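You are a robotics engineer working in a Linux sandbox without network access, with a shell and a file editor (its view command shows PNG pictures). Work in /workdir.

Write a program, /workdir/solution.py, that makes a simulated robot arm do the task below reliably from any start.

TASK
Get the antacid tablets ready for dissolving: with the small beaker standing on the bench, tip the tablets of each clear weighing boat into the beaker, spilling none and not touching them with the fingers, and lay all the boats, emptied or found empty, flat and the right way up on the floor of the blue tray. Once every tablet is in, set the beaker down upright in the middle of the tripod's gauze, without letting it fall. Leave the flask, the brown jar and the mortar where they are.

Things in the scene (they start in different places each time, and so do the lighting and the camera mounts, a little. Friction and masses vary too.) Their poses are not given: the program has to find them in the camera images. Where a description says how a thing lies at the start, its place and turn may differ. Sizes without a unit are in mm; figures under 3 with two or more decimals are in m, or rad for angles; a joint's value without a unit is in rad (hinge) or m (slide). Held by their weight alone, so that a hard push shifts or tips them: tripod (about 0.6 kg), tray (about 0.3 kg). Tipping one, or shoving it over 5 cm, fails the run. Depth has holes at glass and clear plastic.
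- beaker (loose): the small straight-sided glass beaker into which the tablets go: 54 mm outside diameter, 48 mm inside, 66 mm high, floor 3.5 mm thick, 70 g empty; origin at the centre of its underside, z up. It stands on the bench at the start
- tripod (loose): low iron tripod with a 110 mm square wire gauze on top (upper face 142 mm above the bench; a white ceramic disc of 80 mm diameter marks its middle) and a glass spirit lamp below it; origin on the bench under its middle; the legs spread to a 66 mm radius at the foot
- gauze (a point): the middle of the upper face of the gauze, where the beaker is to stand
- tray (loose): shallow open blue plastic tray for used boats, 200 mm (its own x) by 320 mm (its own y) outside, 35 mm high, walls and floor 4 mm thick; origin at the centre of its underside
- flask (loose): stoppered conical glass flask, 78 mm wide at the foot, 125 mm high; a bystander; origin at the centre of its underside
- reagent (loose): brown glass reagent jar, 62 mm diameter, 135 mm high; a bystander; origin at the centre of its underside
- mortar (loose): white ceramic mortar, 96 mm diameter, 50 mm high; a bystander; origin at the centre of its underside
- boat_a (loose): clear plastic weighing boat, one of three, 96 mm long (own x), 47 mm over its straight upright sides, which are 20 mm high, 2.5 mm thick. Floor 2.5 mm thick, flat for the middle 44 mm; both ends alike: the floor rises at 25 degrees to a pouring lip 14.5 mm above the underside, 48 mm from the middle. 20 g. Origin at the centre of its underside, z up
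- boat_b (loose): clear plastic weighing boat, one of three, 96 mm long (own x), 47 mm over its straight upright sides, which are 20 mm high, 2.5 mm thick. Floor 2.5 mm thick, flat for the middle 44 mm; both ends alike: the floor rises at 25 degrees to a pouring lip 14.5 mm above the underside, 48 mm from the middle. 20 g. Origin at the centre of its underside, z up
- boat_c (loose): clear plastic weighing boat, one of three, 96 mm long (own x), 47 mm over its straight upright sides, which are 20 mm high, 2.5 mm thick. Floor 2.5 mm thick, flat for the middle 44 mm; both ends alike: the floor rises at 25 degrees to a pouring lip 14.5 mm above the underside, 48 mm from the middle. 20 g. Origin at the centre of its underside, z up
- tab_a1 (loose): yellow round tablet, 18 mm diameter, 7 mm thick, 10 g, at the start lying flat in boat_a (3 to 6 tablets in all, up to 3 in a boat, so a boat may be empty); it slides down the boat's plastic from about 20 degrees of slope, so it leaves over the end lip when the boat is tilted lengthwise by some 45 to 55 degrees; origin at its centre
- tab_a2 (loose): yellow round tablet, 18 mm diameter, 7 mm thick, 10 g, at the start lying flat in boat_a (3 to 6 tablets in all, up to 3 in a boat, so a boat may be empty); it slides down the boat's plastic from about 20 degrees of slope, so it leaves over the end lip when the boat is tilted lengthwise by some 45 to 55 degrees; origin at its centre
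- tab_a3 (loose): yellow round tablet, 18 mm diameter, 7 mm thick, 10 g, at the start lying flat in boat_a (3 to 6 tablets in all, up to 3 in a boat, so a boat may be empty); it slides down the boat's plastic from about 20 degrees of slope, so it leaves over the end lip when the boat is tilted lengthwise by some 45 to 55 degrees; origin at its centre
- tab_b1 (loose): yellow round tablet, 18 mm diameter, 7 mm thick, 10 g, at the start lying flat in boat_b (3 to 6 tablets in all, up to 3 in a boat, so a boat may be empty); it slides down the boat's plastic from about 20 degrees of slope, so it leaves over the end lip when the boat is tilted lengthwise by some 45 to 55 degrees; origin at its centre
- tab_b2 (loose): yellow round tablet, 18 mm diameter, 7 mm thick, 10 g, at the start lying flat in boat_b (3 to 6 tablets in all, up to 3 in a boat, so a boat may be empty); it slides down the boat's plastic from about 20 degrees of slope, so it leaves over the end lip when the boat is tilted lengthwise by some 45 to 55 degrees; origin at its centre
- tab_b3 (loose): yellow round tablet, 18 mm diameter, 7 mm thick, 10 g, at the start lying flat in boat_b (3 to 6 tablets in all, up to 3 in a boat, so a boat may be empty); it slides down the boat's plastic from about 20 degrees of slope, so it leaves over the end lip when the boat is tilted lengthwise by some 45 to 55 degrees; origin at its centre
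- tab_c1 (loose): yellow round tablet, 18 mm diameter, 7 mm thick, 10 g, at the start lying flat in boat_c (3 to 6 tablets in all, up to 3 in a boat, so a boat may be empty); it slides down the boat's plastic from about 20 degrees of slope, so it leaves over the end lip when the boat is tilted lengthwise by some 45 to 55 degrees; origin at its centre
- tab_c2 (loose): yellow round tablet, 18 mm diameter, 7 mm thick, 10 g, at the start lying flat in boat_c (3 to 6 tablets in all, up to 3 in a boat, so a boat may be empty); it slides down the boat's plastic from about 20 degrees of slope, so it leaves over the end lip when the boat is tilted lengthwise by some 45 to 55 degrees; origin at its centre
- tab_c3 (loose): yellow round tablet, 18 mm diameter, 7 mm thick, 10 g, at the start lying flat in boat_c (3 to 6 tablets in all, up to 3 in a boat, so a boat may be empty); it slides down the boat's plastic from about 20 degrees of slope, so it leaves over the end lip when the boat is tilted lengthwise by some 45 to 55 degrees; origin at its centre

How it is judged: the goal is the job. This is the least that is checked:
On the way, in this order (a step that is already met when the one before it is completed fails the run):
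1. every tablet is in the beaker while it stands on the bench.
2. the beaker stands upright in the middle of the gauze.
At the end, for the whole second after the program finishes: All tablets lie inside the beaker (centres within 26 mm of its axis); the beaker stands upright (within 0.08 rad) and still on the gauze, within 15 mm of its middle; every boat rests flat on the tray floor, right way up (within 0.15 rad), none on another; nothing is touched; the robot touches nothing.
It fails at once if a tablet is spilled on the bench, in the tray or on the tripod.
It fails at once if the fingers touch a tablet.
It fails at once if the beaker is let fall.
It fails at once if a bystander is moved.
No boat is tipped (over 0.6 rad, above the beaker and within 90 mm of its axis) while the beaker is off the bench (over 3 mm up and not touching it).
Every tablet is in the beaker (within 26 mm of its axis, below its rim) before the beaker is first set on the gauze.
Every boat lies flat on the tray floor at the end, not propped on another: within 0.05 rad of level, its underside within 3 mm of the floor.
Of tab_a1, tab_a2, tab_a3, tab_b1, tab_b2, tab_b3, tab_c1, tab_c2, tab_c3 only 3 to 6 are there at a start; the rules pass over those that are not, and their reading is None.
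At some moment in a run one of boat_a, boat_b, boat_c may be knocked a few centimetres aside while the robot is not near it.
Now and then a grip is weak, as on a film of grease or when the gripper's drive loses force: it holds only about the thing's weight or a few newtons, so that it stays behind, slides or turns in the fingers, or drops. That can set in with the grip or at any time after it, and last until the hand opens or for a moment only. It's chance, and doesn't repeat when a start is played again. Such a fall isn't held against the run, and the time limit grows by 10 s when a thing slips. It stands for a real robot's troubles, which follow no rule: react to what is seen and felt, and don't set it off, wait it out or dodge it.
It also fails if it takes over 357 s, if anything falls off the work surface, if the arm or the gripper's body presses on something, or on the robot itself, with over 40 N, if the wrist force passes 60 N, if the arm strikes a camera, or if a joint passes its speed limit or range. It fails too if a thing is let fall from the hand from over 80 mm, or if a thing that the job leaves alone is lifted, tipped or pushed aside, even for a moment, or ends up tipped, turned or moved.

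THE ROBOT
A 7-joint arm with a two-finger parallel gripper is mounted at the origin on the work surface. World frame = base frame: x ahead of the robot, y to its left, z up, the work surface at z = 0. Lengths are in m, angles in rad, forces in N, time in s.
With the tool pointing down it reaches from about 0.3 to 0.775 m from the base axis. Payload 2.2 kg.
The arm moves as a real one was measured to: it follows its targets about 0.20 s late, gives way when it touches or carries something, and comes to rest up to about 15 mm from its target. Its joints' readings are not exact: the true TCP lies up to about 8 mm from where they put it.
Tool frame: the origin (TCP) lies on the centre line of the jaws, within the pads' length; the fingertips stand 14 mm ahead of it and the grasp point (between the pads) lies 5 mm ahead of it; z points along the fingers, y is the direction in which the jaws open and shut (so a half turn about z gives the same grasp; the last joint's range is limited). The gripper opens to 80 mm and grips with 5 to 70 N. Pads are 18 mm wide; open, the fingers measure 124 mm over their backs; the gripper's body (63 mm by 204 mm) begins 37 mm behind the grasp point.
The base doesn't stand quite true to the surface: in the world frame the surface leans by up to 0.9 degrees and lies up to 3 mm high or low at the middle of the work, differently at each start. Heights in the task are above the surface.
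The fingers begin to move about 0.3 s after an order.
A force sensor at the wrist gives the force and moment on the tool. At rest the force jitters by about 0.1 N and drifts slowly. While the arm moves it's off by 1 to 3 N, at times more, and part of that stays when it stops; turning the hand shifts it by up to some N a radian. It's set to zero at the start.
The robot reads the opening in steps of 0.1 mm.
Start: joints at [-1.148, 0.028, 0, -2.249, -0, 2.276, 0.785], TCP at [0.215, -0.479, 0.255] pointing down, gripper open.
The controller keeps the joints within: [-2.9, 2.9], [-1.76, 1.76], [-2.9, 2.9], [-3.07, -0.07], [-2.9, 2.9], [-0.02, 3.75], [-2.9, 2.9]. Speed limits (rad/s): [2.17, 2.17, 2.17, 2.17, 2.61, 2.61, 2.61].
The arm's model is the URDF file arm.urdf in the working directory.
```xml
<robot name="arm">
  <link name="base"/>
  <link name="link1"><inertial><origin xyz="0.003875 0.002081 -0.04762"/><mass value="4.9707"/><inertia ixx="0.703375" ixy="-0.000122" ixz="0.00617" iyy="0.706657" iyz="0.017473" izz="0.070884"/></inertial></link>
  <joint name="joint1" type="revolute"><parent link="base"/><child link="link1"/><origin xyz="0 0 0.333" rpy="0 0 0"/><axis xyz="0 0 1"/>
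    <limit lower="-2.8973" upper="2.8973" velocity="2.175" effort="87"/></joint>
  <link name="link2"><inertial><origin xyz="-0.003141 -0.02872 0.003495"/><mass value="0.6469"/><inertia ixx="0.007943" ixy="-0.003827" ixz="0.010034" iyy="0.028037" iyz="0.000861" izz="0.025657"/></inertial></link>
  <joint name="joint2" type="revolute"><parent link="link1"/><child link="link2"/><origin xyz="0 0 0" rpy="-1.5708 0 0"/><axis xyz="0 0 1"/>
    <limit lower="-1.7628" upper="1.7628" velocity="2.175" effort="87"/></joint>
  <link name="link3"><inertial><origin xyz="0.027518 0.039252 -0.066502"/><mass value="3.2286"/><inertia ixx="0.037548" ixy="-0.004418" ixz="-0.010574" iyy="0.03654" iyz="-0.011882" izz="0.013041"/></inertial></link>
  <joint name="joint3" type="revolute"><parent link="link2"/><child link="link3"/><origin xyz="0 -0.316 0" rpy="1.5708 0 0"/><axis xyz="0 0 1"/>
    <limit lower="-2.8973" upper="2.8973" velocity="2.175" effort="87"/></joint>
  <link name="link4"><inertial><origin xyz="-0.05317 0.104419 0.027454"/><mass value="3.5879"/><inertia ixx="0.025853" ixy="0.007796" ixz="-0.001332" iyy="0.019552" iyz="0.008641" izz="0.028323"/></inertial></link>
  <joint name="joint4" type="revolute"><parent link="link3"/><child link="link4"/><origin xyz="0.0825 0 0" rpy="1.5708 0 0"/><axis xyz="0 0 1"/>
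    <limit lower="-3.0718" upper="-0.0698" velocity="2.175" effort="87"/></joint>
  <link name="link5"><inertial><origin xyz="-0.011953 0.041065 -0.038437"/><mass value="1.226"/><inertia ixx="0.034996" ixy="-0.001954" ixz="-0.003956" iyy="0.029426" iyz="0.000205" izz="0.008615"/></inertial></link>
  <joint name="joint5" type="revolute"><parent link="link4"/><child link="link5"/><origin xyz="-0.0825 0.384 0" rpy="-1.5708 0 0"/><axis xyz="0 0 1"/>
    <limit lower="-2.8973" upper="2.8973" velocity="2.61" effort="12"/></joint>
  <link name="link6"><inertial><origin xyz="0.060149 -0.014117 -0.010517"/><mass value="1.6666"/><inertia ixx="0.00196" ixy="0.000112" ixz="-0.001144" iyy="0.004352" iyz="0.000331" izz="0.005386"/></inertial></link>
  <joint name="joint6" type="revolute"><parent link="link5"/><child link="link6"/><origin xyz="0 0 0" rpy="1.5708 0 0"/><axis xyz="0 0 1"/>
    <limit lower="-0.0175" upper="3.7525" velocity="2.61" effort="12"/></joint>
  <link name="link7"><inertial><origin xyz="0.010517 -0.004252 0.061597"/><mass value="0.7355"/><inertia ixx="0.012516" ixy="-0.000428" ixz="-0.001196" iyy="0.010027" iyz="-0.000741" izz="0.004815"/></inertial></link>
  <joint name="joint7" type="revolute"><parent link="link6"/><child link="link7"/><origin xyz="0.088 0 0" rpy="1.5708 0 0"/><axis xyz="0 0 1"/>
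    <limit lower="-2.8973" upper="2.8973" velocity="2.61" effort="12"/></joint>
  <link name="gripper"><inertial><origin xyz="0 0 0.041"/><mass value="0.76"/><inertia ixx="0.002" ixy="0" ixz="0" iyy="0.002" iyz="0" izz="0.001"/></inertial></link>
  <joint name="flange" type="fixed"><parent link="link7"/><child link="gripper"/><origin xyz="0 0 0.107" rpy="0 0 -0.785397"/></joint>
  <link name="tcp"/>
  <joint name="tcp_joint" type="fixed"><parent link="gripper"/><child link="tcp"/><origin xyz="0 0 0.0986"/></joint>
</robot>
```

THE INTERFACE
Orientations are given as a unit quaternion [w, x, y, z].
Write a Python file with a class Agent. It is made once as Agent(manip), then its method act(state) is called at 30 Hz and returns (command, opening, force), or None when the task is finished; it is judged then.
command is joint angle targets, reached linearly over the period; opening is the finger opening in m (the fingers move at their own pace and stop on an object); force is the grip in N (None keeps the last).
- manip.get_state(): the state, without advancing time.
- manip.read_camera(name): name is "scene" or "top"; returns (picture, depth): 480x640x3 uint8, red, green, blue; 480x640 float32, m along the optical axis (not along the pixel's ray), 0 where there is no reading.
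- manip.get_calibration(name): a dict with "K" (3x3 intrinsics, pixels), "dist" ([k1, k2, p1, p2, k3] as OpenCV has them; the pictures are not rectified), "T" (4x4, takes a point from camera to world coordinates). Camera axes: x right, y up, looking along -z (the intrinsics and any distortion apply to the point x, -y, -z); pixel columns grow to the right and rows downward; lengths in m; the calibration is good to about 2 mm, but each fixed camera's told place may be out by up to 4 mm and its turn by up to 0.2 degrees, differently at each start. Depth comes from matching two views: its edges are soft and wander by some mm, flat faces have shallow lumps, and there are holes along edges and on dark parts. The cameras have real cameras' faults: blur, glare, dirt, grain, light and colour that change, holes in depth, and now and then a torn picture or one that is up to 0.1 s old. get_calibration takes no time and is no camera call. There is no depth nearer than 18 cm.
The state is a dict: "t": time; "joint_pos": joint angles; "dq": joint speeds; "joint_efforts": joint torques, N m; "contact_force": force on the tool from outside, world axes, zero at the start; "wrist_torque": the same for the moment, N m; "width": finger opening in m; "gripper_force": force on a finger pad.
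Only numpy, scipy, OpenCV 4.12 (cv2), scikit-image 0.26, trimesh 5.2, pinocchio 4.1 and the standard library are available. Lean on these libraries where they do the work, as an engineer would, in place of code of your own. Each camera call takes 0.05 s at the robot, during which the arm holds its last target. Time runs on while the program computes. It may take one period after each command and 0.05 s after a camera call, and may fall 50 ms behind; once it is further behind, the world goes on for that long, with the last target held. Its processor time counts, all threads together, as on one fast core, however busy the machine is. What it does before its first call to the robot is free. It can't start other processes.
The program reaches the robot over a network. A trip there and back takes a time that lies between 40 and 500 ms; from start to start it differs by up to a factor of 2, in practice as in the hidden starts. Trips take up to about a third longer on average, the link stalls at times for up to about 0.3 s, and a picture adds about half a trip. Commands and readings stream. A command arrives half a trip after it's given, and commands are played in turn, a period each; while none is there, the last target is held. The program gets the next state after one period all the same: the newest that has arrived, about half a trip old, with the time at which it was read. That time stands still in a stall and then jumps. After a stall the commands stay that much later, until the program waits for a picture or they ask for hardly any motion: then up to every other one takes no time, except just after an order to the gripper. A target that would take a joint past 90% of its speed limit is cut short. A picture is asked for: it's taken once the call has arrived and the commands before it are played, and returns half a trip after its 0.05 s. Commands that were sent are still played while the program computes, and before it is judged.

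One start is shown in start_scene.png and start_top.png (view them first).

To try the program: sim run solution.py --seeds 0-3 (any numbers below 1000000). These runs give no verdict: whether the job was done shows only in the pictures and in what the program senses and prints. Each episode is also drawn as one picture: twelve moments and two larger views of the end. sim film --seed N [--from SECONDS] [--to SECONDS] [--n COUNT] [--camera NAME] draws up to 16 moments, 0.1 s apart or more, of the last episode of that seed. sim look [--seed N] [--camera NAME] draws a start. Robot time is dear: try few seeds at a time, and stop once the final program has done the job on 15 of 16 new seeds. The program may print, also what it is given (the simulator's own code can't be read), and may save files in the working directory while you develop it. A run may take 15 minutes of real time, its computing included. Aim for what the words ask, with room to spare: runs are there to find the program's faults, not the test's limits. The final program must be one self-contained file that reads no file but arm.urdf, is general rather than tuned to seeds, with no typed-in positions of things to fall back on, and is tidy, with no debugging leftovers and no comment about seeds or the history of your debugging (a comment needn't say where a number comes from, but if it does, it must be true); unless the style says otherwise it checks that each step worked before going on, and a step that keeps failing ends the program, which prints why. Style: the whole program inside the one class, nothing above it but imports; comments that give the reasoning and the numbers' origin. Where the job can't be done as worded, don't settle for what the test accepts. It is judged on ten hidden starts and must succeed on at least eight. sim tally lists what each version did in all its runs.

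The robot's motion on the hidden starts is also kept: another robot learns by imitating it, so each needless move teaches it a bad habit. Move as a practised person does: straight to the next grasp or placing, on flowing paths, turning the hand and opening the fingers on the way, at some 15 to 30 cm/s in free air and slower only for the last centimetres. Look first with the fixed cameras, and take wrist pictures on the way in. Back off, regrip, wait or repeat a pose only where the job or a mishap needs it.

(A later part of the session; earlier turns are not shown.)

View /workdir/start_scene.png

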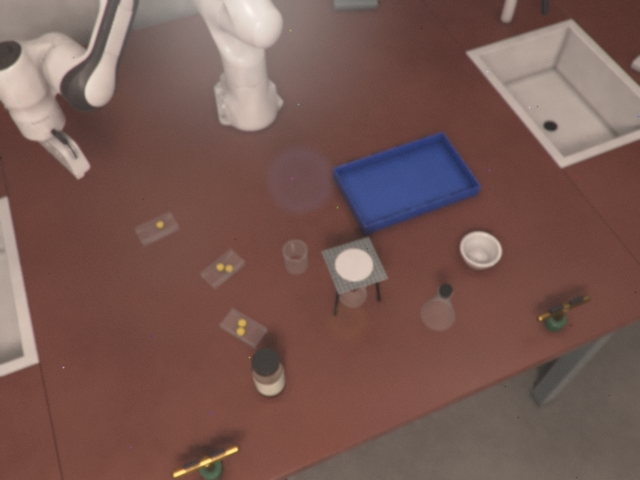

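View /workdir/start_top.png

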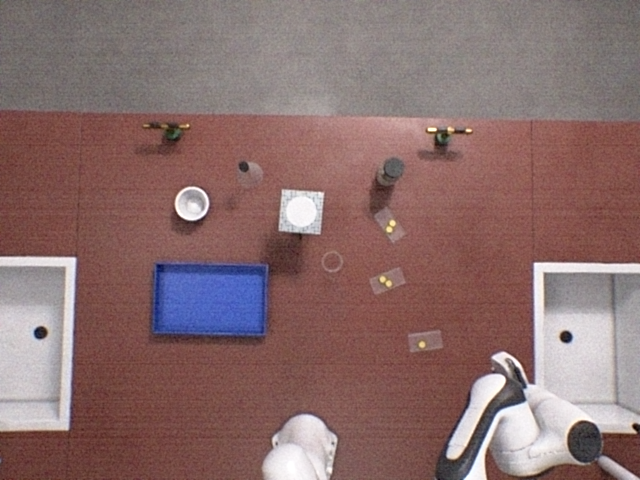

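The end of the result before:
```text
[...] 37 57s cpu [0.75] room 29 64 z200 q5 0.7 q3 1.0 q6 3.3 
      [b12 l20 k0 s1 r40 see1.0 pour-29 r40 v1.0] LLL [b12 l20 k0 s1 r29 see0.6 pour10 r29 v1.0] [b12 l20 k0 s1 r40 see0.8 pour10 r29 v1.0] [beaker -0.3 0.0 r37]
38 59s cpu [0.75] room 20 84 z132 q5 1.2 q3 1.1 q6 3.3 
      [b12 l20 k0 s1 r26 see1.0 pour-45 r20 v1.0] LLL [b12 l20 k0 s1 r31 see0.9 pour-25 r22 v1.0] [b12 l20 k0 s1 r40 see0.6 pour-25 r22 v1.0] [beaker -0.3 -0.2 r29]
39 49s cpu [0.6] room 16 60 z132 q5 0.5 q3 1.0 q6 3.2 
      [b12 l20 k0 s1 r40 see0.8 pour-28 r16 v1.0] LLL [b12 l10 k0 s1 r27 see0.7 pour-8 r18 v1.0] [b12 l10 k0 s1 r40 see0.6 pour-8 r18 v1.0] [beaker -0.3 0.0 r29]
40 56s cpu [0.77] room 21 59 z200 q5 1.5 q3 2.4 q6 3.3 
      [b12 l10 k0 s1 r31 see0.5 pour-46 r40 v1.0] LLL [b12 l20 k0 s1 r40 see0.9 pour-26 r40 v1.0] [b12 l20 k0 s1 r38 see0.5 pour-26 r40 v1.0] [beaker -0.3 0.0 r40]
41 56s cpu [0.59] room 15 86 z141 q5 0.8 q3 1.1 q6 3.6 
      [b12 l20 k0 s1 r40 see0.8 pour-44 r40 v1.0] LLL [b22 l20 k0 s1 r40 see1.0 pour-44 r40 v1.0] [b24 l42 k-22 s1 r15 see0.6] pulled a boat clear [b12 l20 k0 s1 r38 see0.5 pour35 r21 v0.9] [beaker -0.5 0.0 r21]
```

```bash
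cd /workdir; cat > dev/ed.py <<'E'
def edit(*pairs,fn='solution.py'):
    s=open(fn).read()
    for a,b in zip(pairs[::2],pairs[1::2]):
        assert s.count(a)==1,(s.count(a),a)
        s=s.replace(a,b)
    open(fn,'w').write(s)
def method(name,new,fn='solution.py'):
    import re
    s=open(fn).read()
    m=re.search(r'(    @staticmethod\n)?    def %s\(.*?\n(?=\n    (def |@|# ---)|\Z)'%name,s,re.S);assert m,name
    s=s[:m.start()]+new.lstrip('\n')+s[m.end()+(0 if new else 1):]
    open(fn,'w').write(s)
E
python3 - <<'E'
import sys;sys.path.insert(0,'dev');from ed import *
method('solve','''
    def solve(self, xs, q, margin=0.04):
        """Joint angles along closely spaced hand poses, or None if the arm can't follow them.

        Joint 3 is made the dear one and is drawn back to zero, which keeps the elbow up; it helps
        only where the wrist is nearly straight. The spare freedom moves only as far as the hand
        does, so the arm is still when the hand is.
        """
        ease = np.array([1, 1, 0.25, 1, 1, 1, 1])
        posture = np.array([0, 0, 1.0, 0, 0.1, 0, 0])
        low, high = self.model.lowerPositionLimit + margin, self.model.upperPositionLimit - margin
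        qs = []
        for goal in self.hand(xs):
            for attempt in range(7):
                T, J = self.kinematics(q)
                error = np.concatenate([goal[:3, 3] - T[:3, 3], 0.3 * pin.log3(goal[:3, :3] @ T[:3, :3].T)])
                size = np.linalg.norm(error)
                if size < 5e-5 and attempt:
                    break
                J[3:] *= 0.3
                inverse = np.linalg.solve(J * ease @ J.T + 1e-6 * np.eye(6), J * ease).T
                slope = posture * q
                q = q + inverse @ error - min(0.5, 10 * size) * (slope - inverse @ (J @ slope))
            if size > 0.001 or (q < low).any() or (q > high).any():
                return None
            qs.append(q)
        return np.array(qs)
''')
method('effort','''
    @staticmethod
    def effort(qs):
        """Cost of a joint path: its length, and an awkward end (forearm rolled, elbow out, or wrist
        near straight, where small turns of the hand need big swings of the joints)."""
        q = qs[-1]
        return (0.3 * np.abs(np.diff(qs, axis=0)).max(1).sum() + 0.4 * q[4] ** 2 + 0.8 * q[2] ** 2
                + 2 * max(0, q[5] - 2.9))
''')
method('plain_grasps','''
    def plain_grasps(self, boat, T):
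        """Grasps fit for pouring and for the tray (with more than 20 degrees of lean the hand's
        body would come down on the tray's wall), each with its room and cost. Upright and at the
        middle is best: there the boat hangs level even in a weak grip."""
        grasps = self.boat_grasps(T, (0.002, 0.012, 0.022, 0.032), (0, 10, 20))
        rooms = self.clearance([g.x for g in grasps], self.obstacles(boat), self.OPEN)
        for g, room in zip(grasps, rooms):
            g.room = room
            g.cost = 150 * max(0, self.ROOM - room) + 30 * g.back + 0.012 * g.lean
        return grasps
''')
edit("self.solve(self.between(xs, 0.04), q)","self.solve(self.between(xs, 0.04), q, margin=0.12)",
"""            cost += (4 * max(0, 0.7 - min(shares.values())) + 0.3 * there[-1, 4] ** 2
                     + max(0, self.effort(tilting) - 0.6))""","""            cost += (6 * max(0, 0.8 - shares["scene"]) + 0.5 * max(0, 0.7 - shares["top"])
                     + self.effort(there) + 0.5 * self.effort(tilting))""",
"options.append((0.35 * turn ** 2 + 0.25 * abs(yaw - x[3]), yaw))","options.append((0.35 * turn ** 2 + 0.1 * abs(yaw - x[3]), yaw))",
"""            if best is not None and cost > best.cost - 0.4:
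                break
            xs""","""            if best is not None and cost > best.cost - 0.6:
                break
            xs""",
"""            if qs is not None and (best is None or cost + 0.3 * qs[-1, 4] ** 2 < best.cost):
                best = SimpleNamespace(cost=cost + 0.3 * qs[-1, 4] ** 2, place=place, yaw=yaw)""",
"""            if qs is not None and (best is None or cost + self.effort(qs) < best.cost):
                best = SimpleNamespace(cost=cost + self.effort(qs), place=place, yaw=yaw)""",
"cost > best.cost - 0.3:","cost > best.cost - 0.6:",
"g.cost += 0.3 * g.q[4] ** 2","g.cost += self.effort(qs)",
"g.cost > best.cost - 0.9:","g.cost > best.cost - 0.5 - 0.9 * boat.loaded:",
"g.cost += 0.25 * abs(g.x[3] - x[3]) + 0.25 * abs(g.x[3] - (g.sign < 0) * np.pi) + 0.2 * (g.sign < 0)","g.cost += 0.2 * abs(g.x[3] - x[3]) + 0.2 * abs(g.x[3] - (g.sign < 0) * np.pi) + 0.2 * (g.sign < 0)",
"np.radians(65), 0.012","np.radians(63), 0.012",
"np.round(xs[k, 3] / np.pi) * np.pi):","np.round(xs[k, 3] / np.pi) * np.pi):",
"+ 0.6 * np.abs(np.sin(xs[:, 3] + 0.3))","+ 0.5 * np.abs(np.sin(xs[:, 3] + 0.3)) + 0.1 * np.abs(xs[:, 3] - 0.785)",
)
edit("min(g.pour.shares.values())","g.pour.shares['scene']",fn='dev/off.py')
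E
OMP_NUM_THREADS=1 python3 dev/off.py
```

```text
0 44s cpu [1.77 0.96] room 19 43 z141 q5 0.3 q3 0.0 q6 3.0 
      [b22 l0 k0 s1 r40 see0.5 pour-6 r19 v1.0] ELL [b22 l0 k0 s1 r40 see0.9 pour-6 r19 v1.0] [b2 l0 k0 s1 r40 see0.8] [beaker -0.3 0.0 r24]
1 53s cpu [1.21 1.31 1.33] room 19 49 z150 q5 0.7 q3 0.1 q6 3.0 
      [b22 l10 k0 s1 r40 see0.8 pour43 r22 v1.0] LLL [b32 l0 k0 s1 r40 see0.9 pour43 r19 v1.0] [b22 l10 k0 s1 r40 see0.6 pour43 r22 v1.0] [beaker 1.8 0.0 r22]
2 54s cpu [1.71 0.59 0.68] room 14 48 z169 q5 0.6 q3 0.1 q6 3.2 
      [b32 l0 k0 s1 r40 see1.0 pour-32 r14 v1.0] LLL [b22 l10 k0 s1 r40 see1.0 pour27 r19 v1.0] [b33 l15 k-22 s-1 r16 see0.1] pulled a boat clear [b22 l10 k0 s1 r40 see1.0 pour27 r19 v1.0] [beaker -0.3 -0.2 r27]
3 46s cpu [0.94 0.68] room 28 23 z123 q5 0.5 q3 0.0 q6 3.0 
      [b2 l0 k0 s1 r40 see0.7 pour-3 r30 v1.0] LLL [b2 l0 k0 s1 r40 see0.5 pour-43 r28 v1.0] [b2 l0 k0 s1 r40 see0.5 pour-3 r30 v1.0] [beaker -0.3 0.0 r28]
4 49s cpu [1.08 0.27 0.18] room 21 40 z141 q5 0.6 q3 0.1 q6 3.1 
      [b2 l10 k0 s1 r40 see0.5 pour-42 r24 v1.0] LLL [b22 l0 k0 s1 r40 see0.7 pour-2 r27 v1.0] [b2 l10 k0 s1 r40 see0.5 pour-42 r24 v1.0] [beaker -0.3 0.0 r40]
5 48s cpu [0.76 0.98 0.69] room 17 62 z200 q5 0.7 q3 0.1 q6 3.0 
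      [b2 l0 k0 s1 r38 see0.5] ELL [b12 l10 k0 s1 r31 see0.9 pour-44 r19 v1.0] [b22 l20 k0 s-1 r17 see0.5 pour115 r40 v1.0] [beaker -0.3 0.0 r23]
6 50s cpu [0.75 0.16] room 20 48 z150 q5 0.4 q3 0.1 q6 3.0 
      [b2 l10 k0 s1 r30 see0.6 pour20 r21 v1.0] LLL [b32 l0 k0 s1 r20 see0.8 pour0 r36 v1.0] [b2 l10 k0 s1 r28 see0.8 pour-19 r30 v1.0] [beaker -0.3 0.0 r40]
7 47s cpu [0.76 0.31 0.35] room 20 31 z132 q5 0.5 q3 0.1 q6 3.0 
      [b2 l10 k0 s1 r40 see0.5 pour-40 r23 v1.0] LLL [b12 l0 k0 s1 r22 see0.7 pour-20 r24 v1.0] [b2 l10 k0 s1 r40 see0.5 pour19 r33 v1.0] [beaker -0.3 0.0 r40]
8 48s cpu [1.36 0.22 0.56] room 22 31 z140 q5 0.6 q3 0.1 q6 3.0 
      [b12 l0 k0 s1 r40 see0.5 pour-44 r26 v1.0] LLL [b12 l0 k0 s1 r40 see0.8 pour-4 r22 v1.0] [b2 l10 k0 s1 r40 see1.0 pour-44 r38 v1.0] [beaker -0.3 0.0 r40]
9 52s cpu [0.96 0.62 0.52] room 10 53 z141 q5 0.5 q3 0.1 q6 2.9 
      [b2 l10 k0 s1 r40 see0.8 pour40 r25 v1.0] LLL [b22 l0 k0 s1 r40 see0.6 pour0 r20 v1.0] [b2 l10 k0 s1 r32 see0.4 pour40 r25 v1.0] [beaker 0.0 0.0 r36]
10 48s cpu [0.82 0.18 0.18] room 23 53 z123 q5 0.5 q3 0.1 q6 3.0 
      [b2 l10 k0 s1 r40 see0.8 pour-23 r23 v1.0] LLL [b2 l10 k0 s1 r40 see0.5 pour-23 r23 v1.0] [b2 l10 k0 s1 r40 see0.8 pour-3 r26 v1.0] [beaker -0.3 0.0 r40]
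11 51s cpu [1.81 1.15 1.16] room 22 71 z141 q5 0.5 q3 0.1 q6 3.0 
      [b22 l10 k0 s1 r40 see0.8 pour36 r23 v1.0] LLL [b22 l10 k0 s1 r40 see0.6 pour36 r23 v1.0] [b22 l10 k0 s1 r40 see0.8 pour36 r23 v1.0] [beaker 0.8 0.0 r22]
12 53s cpu [1.64 0.52 1.05] room 21 55 z200 q5 1.3 q3 0.2 q6 3.1 
      [b32 l10 k0 s1 r40 see0.9 pour-27 r21 v1.0] LLL [b32 l10 k0 s1 r14 see0.8 pour-27 r21 v1.0] [b32 l10 k0 s1 r40 see1.0 pour-27 r21 v1.0] [beaker 2.4 0.4 r25]
13 47s cpu [0.75 0.43] room 18 34 z150 q5 1.9 q3 0.1 q6 3.1 
      [b2 l0 k0 s1 r11 see0.5] ELL [b32 l20 k0 s1 r13 see1.0 pour45 r40 v1.0] [b12 l0 k0 s-1 r40 see0.5 pour165 r18 v1.0] [beaker 2.9 0.0 r40]
14 48s cpu [1.05 0.55 0.29] room 18 53 z200 q5 0.7 q3 0.1 q6 3.0 
      [b12 l10 k0 s1 r40 see0.5 pour-50 r20 v1.0] LLL [b32 l0 k0 s1 r37 see0.9 pour-10 r20 v1.0] [b12 l10 k0 s1 r40 see0.9 pour-30 r18 v1.0] [beaker -0.3 0.0 r26]
15 43s cpu [0.76 0.4 ] room 29 23 z123 q5 0.5 q3 0.0 q6 2.8 
      [b2 l0 k0 s1 r14 see1.0] ELL [b2 l0 k0 s1 r40 see0.7 pour-31 r29 v1.0] [b2 l0 k0 s1 r40 see0.5 pour-31 r29 v1.0] [beaker -0.3 0.0 r19]
16 47s cpu [1.17 0.96] room 19 56 z123 q5 0.6 q3 0.2 q6 3.0 
      [b2 l10 k0 s1 r31 see0.8 pour20 r19 v1.0] LEL [b2 l10 k0 s1 r40 see0.9 pour20 r19 v1.0] [b2 l0 k0 s1 r40 see0.5] [beaker 0.0 0.0 r20]
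17 47s cpu [0.95 0.17 0.24] room 15 62 z123 q5 0.6 q3 0.1 q6 3.0 
      [b2 l0 k0 s1 r40 see0.5 pour-1 r33 v1.0] LLL [b2 l10 k0 s1 r15 see0.7 pour-41 r40 v1.0] [b2 l0 k0 s1 r40 see0.5 pour-1 r33 v1.0] [beaker -0.3 0.0 r33]
18 55s cpu [1.83 1.13 0.7 ] room 16 23 z200 q5 1.7 q3 0.1 q6 3.0 
      [b22 l10 k0 s1 r40 see0.9 pour-46 r18 v1.0] LLL [b22 l10 k0 s1 r40 see0.7 pour-46 r18 v1.0] [b33 l30 k-22 s-1 r17 see0.7] pulled a boat clear [b12 l20 k0 s-1 r40 see0.5 pour133 r20 v1.0] [beaker 2.1 0.4 r26]
19 51s cpu [0.79] room 29 87 z123 q5 0.3 q3 0.0 q6 2.9 
      [b2 l0 k0 s1 r40 see0.5 pour9 r40 v1.0] LLL [b2 l0 k0 s1 r40 see0.5 pour9 r40 v1.0] [b2 l0 k0 s1 r40 see0.5 pour9 r40 v1.0] [beaker -0.3 0.0 r40]
20 50s cpu [0.71 0.56 0.21] room 19 31 z150 q5 0.4 q3 0.1 q6 3.0 
      [b12 l0 k0 s1 r40 see0.7 pour17 r23 v1.0] LLL [b32 l0 k0 s-1 r16 see0.7 pour157 r19 v1.0] [b2 l10 k0 s1 r40 see0.7 pour17 r34 v1.0] [beaker -0.3 0.0 r30]
21 46s cpu [0.78 0.29 0.15] room 21 49 z150 q5 0.6 q3 0.2 q6 3.1 
      [b12 l10 k0 s1 r40 see0.7 pour-29 r21 v1.0] LLL [b32 l0 k0 s1 r40 see1.0 pour-9 r23 v1.0] [b12 l10 k0 s1 r31 see0.7 pour-29 r21 v1.0] [beaker -0.3 0.0 r27]
22 44s cpu [0.9  0.24] room 20 40 z141 q5 0.3 q3 0.1 q6 2.9 
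      [b22 l0 k0 s1 r40 see1.0 pour-21 r20 v1.0] ELL [b22 l0 k0 s1 r21 see0.8 pour-21 r20 v1.0] [b2 l0 k0 s1 r40 see0.9] [beaker -0.3 0.0 r40]
23 56s cpu [1.53 0.53 0.57] room 11 49 z150 q5 0.9 q3 1.6 q6 3.4 
      [b32 l10 k0 s1 r40 see0.8 pour26 r22 v1.0] LLL [b32 l0 k0 s1 r40 see0.9 pour6 r11 v1.0] [b24 l30 k-22 s-1 r17 see0.7] pulled a boat clear [b32 l10 k0 s1 r40 see0.5 pour26 r22 v1.0] [beaker -0.0 -0.4 r22]
24 44s cpu [0.62 0.21] room 18 44 z141 q5 0.6 q3 0.1 q6 2.9 
      [b2 l10 k0 s1 r25 see0.9 pour-45 r20 v1.0] ELL [b22 l0 k0 s1 r40 see0.8 pour-5 r18 v1.0] [b2 l0 k0 s1 r40 see0.5] [beaker 2.9 0.0 r38]
25 44s cpu [0.55] room 29 79 z123 q5 0.1 q3 0.1 q6 2.8 
      [b2 l0 k0 s1 r40 see0.9] LLE [b2 l0 k0 s1 r30 see0.6 pour-5 r39 v1.0] [b2 l0 k0 s1 r40 see0.7 pour-5 r39 v1.0] [beaker -0.3 0.0 r40]
26 57s cpu [0.6] room 14 71 z132 q5 1.5 q3 0.3 q6 3.2 
      [b2 l0 k0 s1 r40 see0.9 pour-30 r40 v1.0] LLL [b12 l0 k0 s1 r14 see0.8 pour9 r40 v1.0] [b33 l42 k0 s1 r15 see1.0] pulled a boat clear [b2 l10 k0 s1 r15 see0.5 pour29 r40 v1.0] [beaker 2.9 0.0 r40]
27 53s cpu [0.96 0.46 0.8 ] room 20 67 z200 q5 1.4 q3 0.2 q6 3.1 
      [b32 l10 k0 s1 r40 see1.0 pour-30 r23 v1.0] LLL [b32 l10 k0 s1 r17 see1.0 pour-30 r23 v1.0] [b32 l10 k0 s1 r40 see1.0 pour-30 r23 v1.0] [beaker 2.6 0.4 r25]
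28 48s cpu [0.96 0.52 0.78] room 20 49 z150 q5 0.5 q3 0.1 q6 3.0 
      [b32 l0 k0 s1 r25 see0.6 pour-28 r22 v1.0] LLL [b32 l0 k0 s1 r40 see0.8 pour-28 r22 v1.0] [b32 l0 k0 s1 r40 see0.9 pour-28 r22 v1.0] [beaker -0.5 0.0 r24]
29 48s cpu [0.59 0.21] room 20 31 z150 q5 0.6 q3 0.1 q6 3.1 
      [b2 l10 k0 s1 r27 see0.8 pour1 r35 v1.0] LLL [b32 l10 k0 s1 r11 see0.9 pour41 r40 v1.0] [b12 l0 k0 s-1 r40 see0.5 pour161 r20 v1.0] [beaker 2.6 0.0 r20]
30 46s cpu [0.66] room 21 32 z123 q5 0.4 q3 0.0 q6 3.0 
      [b2 l0 k0 s1 r40 see0.5 pour24 r40 v1.0] ELL [b2 l0 k0 s1 r31 see0.5 pour4 r40 v1.0] [b2 l0 k0 s1 r40 see0.5] [beaker -0.3 0.0 r40]
Giving up: the hand can't get at a boat without striking something
31 28s cpu [1.12 0.51] room 22 49 z200 q5 0.9 q3 0.1 q6 3.1 
      [b12 l10 k0 s1 r31 see0.7 pour-81 r22 v1.0] LLL [b32 l0 k0 s1 r40 see0.9 pour-81 r26 v1.0]
32 43s cpu [0.53] room 29 104 z123 q5 0.5 q3 0.1 q6 3.1 
      [b2 l0 k0 s1 r40 see1.0] LEL [b2 l0 k0 s1 r27 see0.5 pour26 r40 v1.0] [b2 l0 k0 s1 r40 see0.6 pour26 r40 v1.0] [beaker -0.3 0.0 r40]
33 50s cpu [0.67 0.47 0.17] room 21 31 z140 q5 0.5 q3 0.1 q6 3.0 
      [b12 l0 k0 s1 r40 see0.9 pour-21 r21 v1.0] LLL [b2 l10 k0 s1 r38 see0.8 pour-41 r24 v1.0] [b12 l0 k0 s1 r40 see0.7 pour-21 r21 v1.0] [beaker -0.3 0.0 r40]
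34 48s cpu [0.57] room 29 37 z123 q5 0.4 q3 0.1 q6 2.9 
      [b2 l0 k0 s1 r40 see0.5 pour-25 r40 v1.0] LLL [b2 l0 k0 s1 r34 see0.6 pour-25 r40 v1.0] [b2 l0 k0 s1 r40 see0.5 pour-25 r40 v1.0] [beaker -0.3 0.0 r24]
35 45s cpu [1.46 0.99] room 17 71 z141 q5 0.8 q3 0.1 q6 3.0 
      [b22 l10 k0 s1 r40 see0.5 pour-30 r18 v1.0] ELL [b22 l10 k0 s1 r40 see0.8 pour-30 r18 v1.0] [b2 l0 k0 s1 r40 see0.6] [beaker -0.3 -0.2 r21]
36 48s cpu [0.84] room 21 22 z123 q5 0.5 q3 0.1 q6 3.0 
      [b2 l0 k0 s1 r40 see0.7 pour25 r24 v1.0] LLL [b2 l0 k0 s1 r40 see0.6 pour-14 r21 v1.0] [b2 l0 k0 s1 r40 see0.5 pour-14 r21 v1.0] [beaker -0.3 0.0 r40]
37 52s cpu [0.64 0.35 0.35] room 18 29 z200 q5 0.5 q3 0.1 q6 2.9 
      [b2 l0 k0 s1 r40 see0.7 pour-9 r34 v1.0] LLL [b2 l10 k0 s1 r32 see0.9 pour-29 r29 v1.0] [b2 l0 k0 s1 r18 see0.5 pour10 r29 v1.0] [beaker -0.3 0.0 r37]
38 49s cpu [0.92 0.54 0.83] room 17 71 z141 q5 0.9 q3 0.1 q6 3.0 
      [b22 l10 k0 s1 r30 see1.0 pour-25 r17 v1.0] LLL [b12 l20 k0 s-1 r40 see0.6 pour114 r19 v1.0] [b22 l10 k0 s-1 r40 see0.5 pour134 r18 v1.0] [beaker 2.9 0.2 r29]
39 48s cpu [0.62 0.42 0.53] room 21 52 z150 q5 0.3 q3 0.1 q6 3.0 
      [b12 l10 k0 s1 r40 see0.7 pour-8 r21 v1.0] LLL [b32 l0 k0 s1 r26 see0.8 pour-8 r24 v1.0] [b32 l0 k0 s1 r40 see0.6 pour-8 r24 v1.0] [beaker -0.3 0.0 r29]
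40 49s cpu [0.56] room 16 33 z200 q5 0.5 q3 0.1 q6 2.9 
      [b2 l0 k0 s1 r40 see1.0 pour-26 r35 v1.0] LLL [b2 l0 k0 s1 r40 see0.5 pour-6 r24 v1.0] [b2 l0 k0 s1 r16 see0.9 pour-26 r35 v1.0] [beaker -0.3 0.0 r40]
41 51s cpu [0.56 0.29 0.16] room 15 43 z141 q5 0.7 q3 0.1 q6 3.0 
      [b2 l10 k0 s1 r40 see0.6 pour-24 r23 v1.0] LLL [b22 l0 k0 s1 r40 see0.8 pour-4 r26 v1.0] [b24 l42 k-22 s1 r15 see0.6] pulled a boat clear [b2 l10 k0 s1 r21 see0.8 pour15 r21 v1.0] [beaker -0.5 0.0 r21]
```

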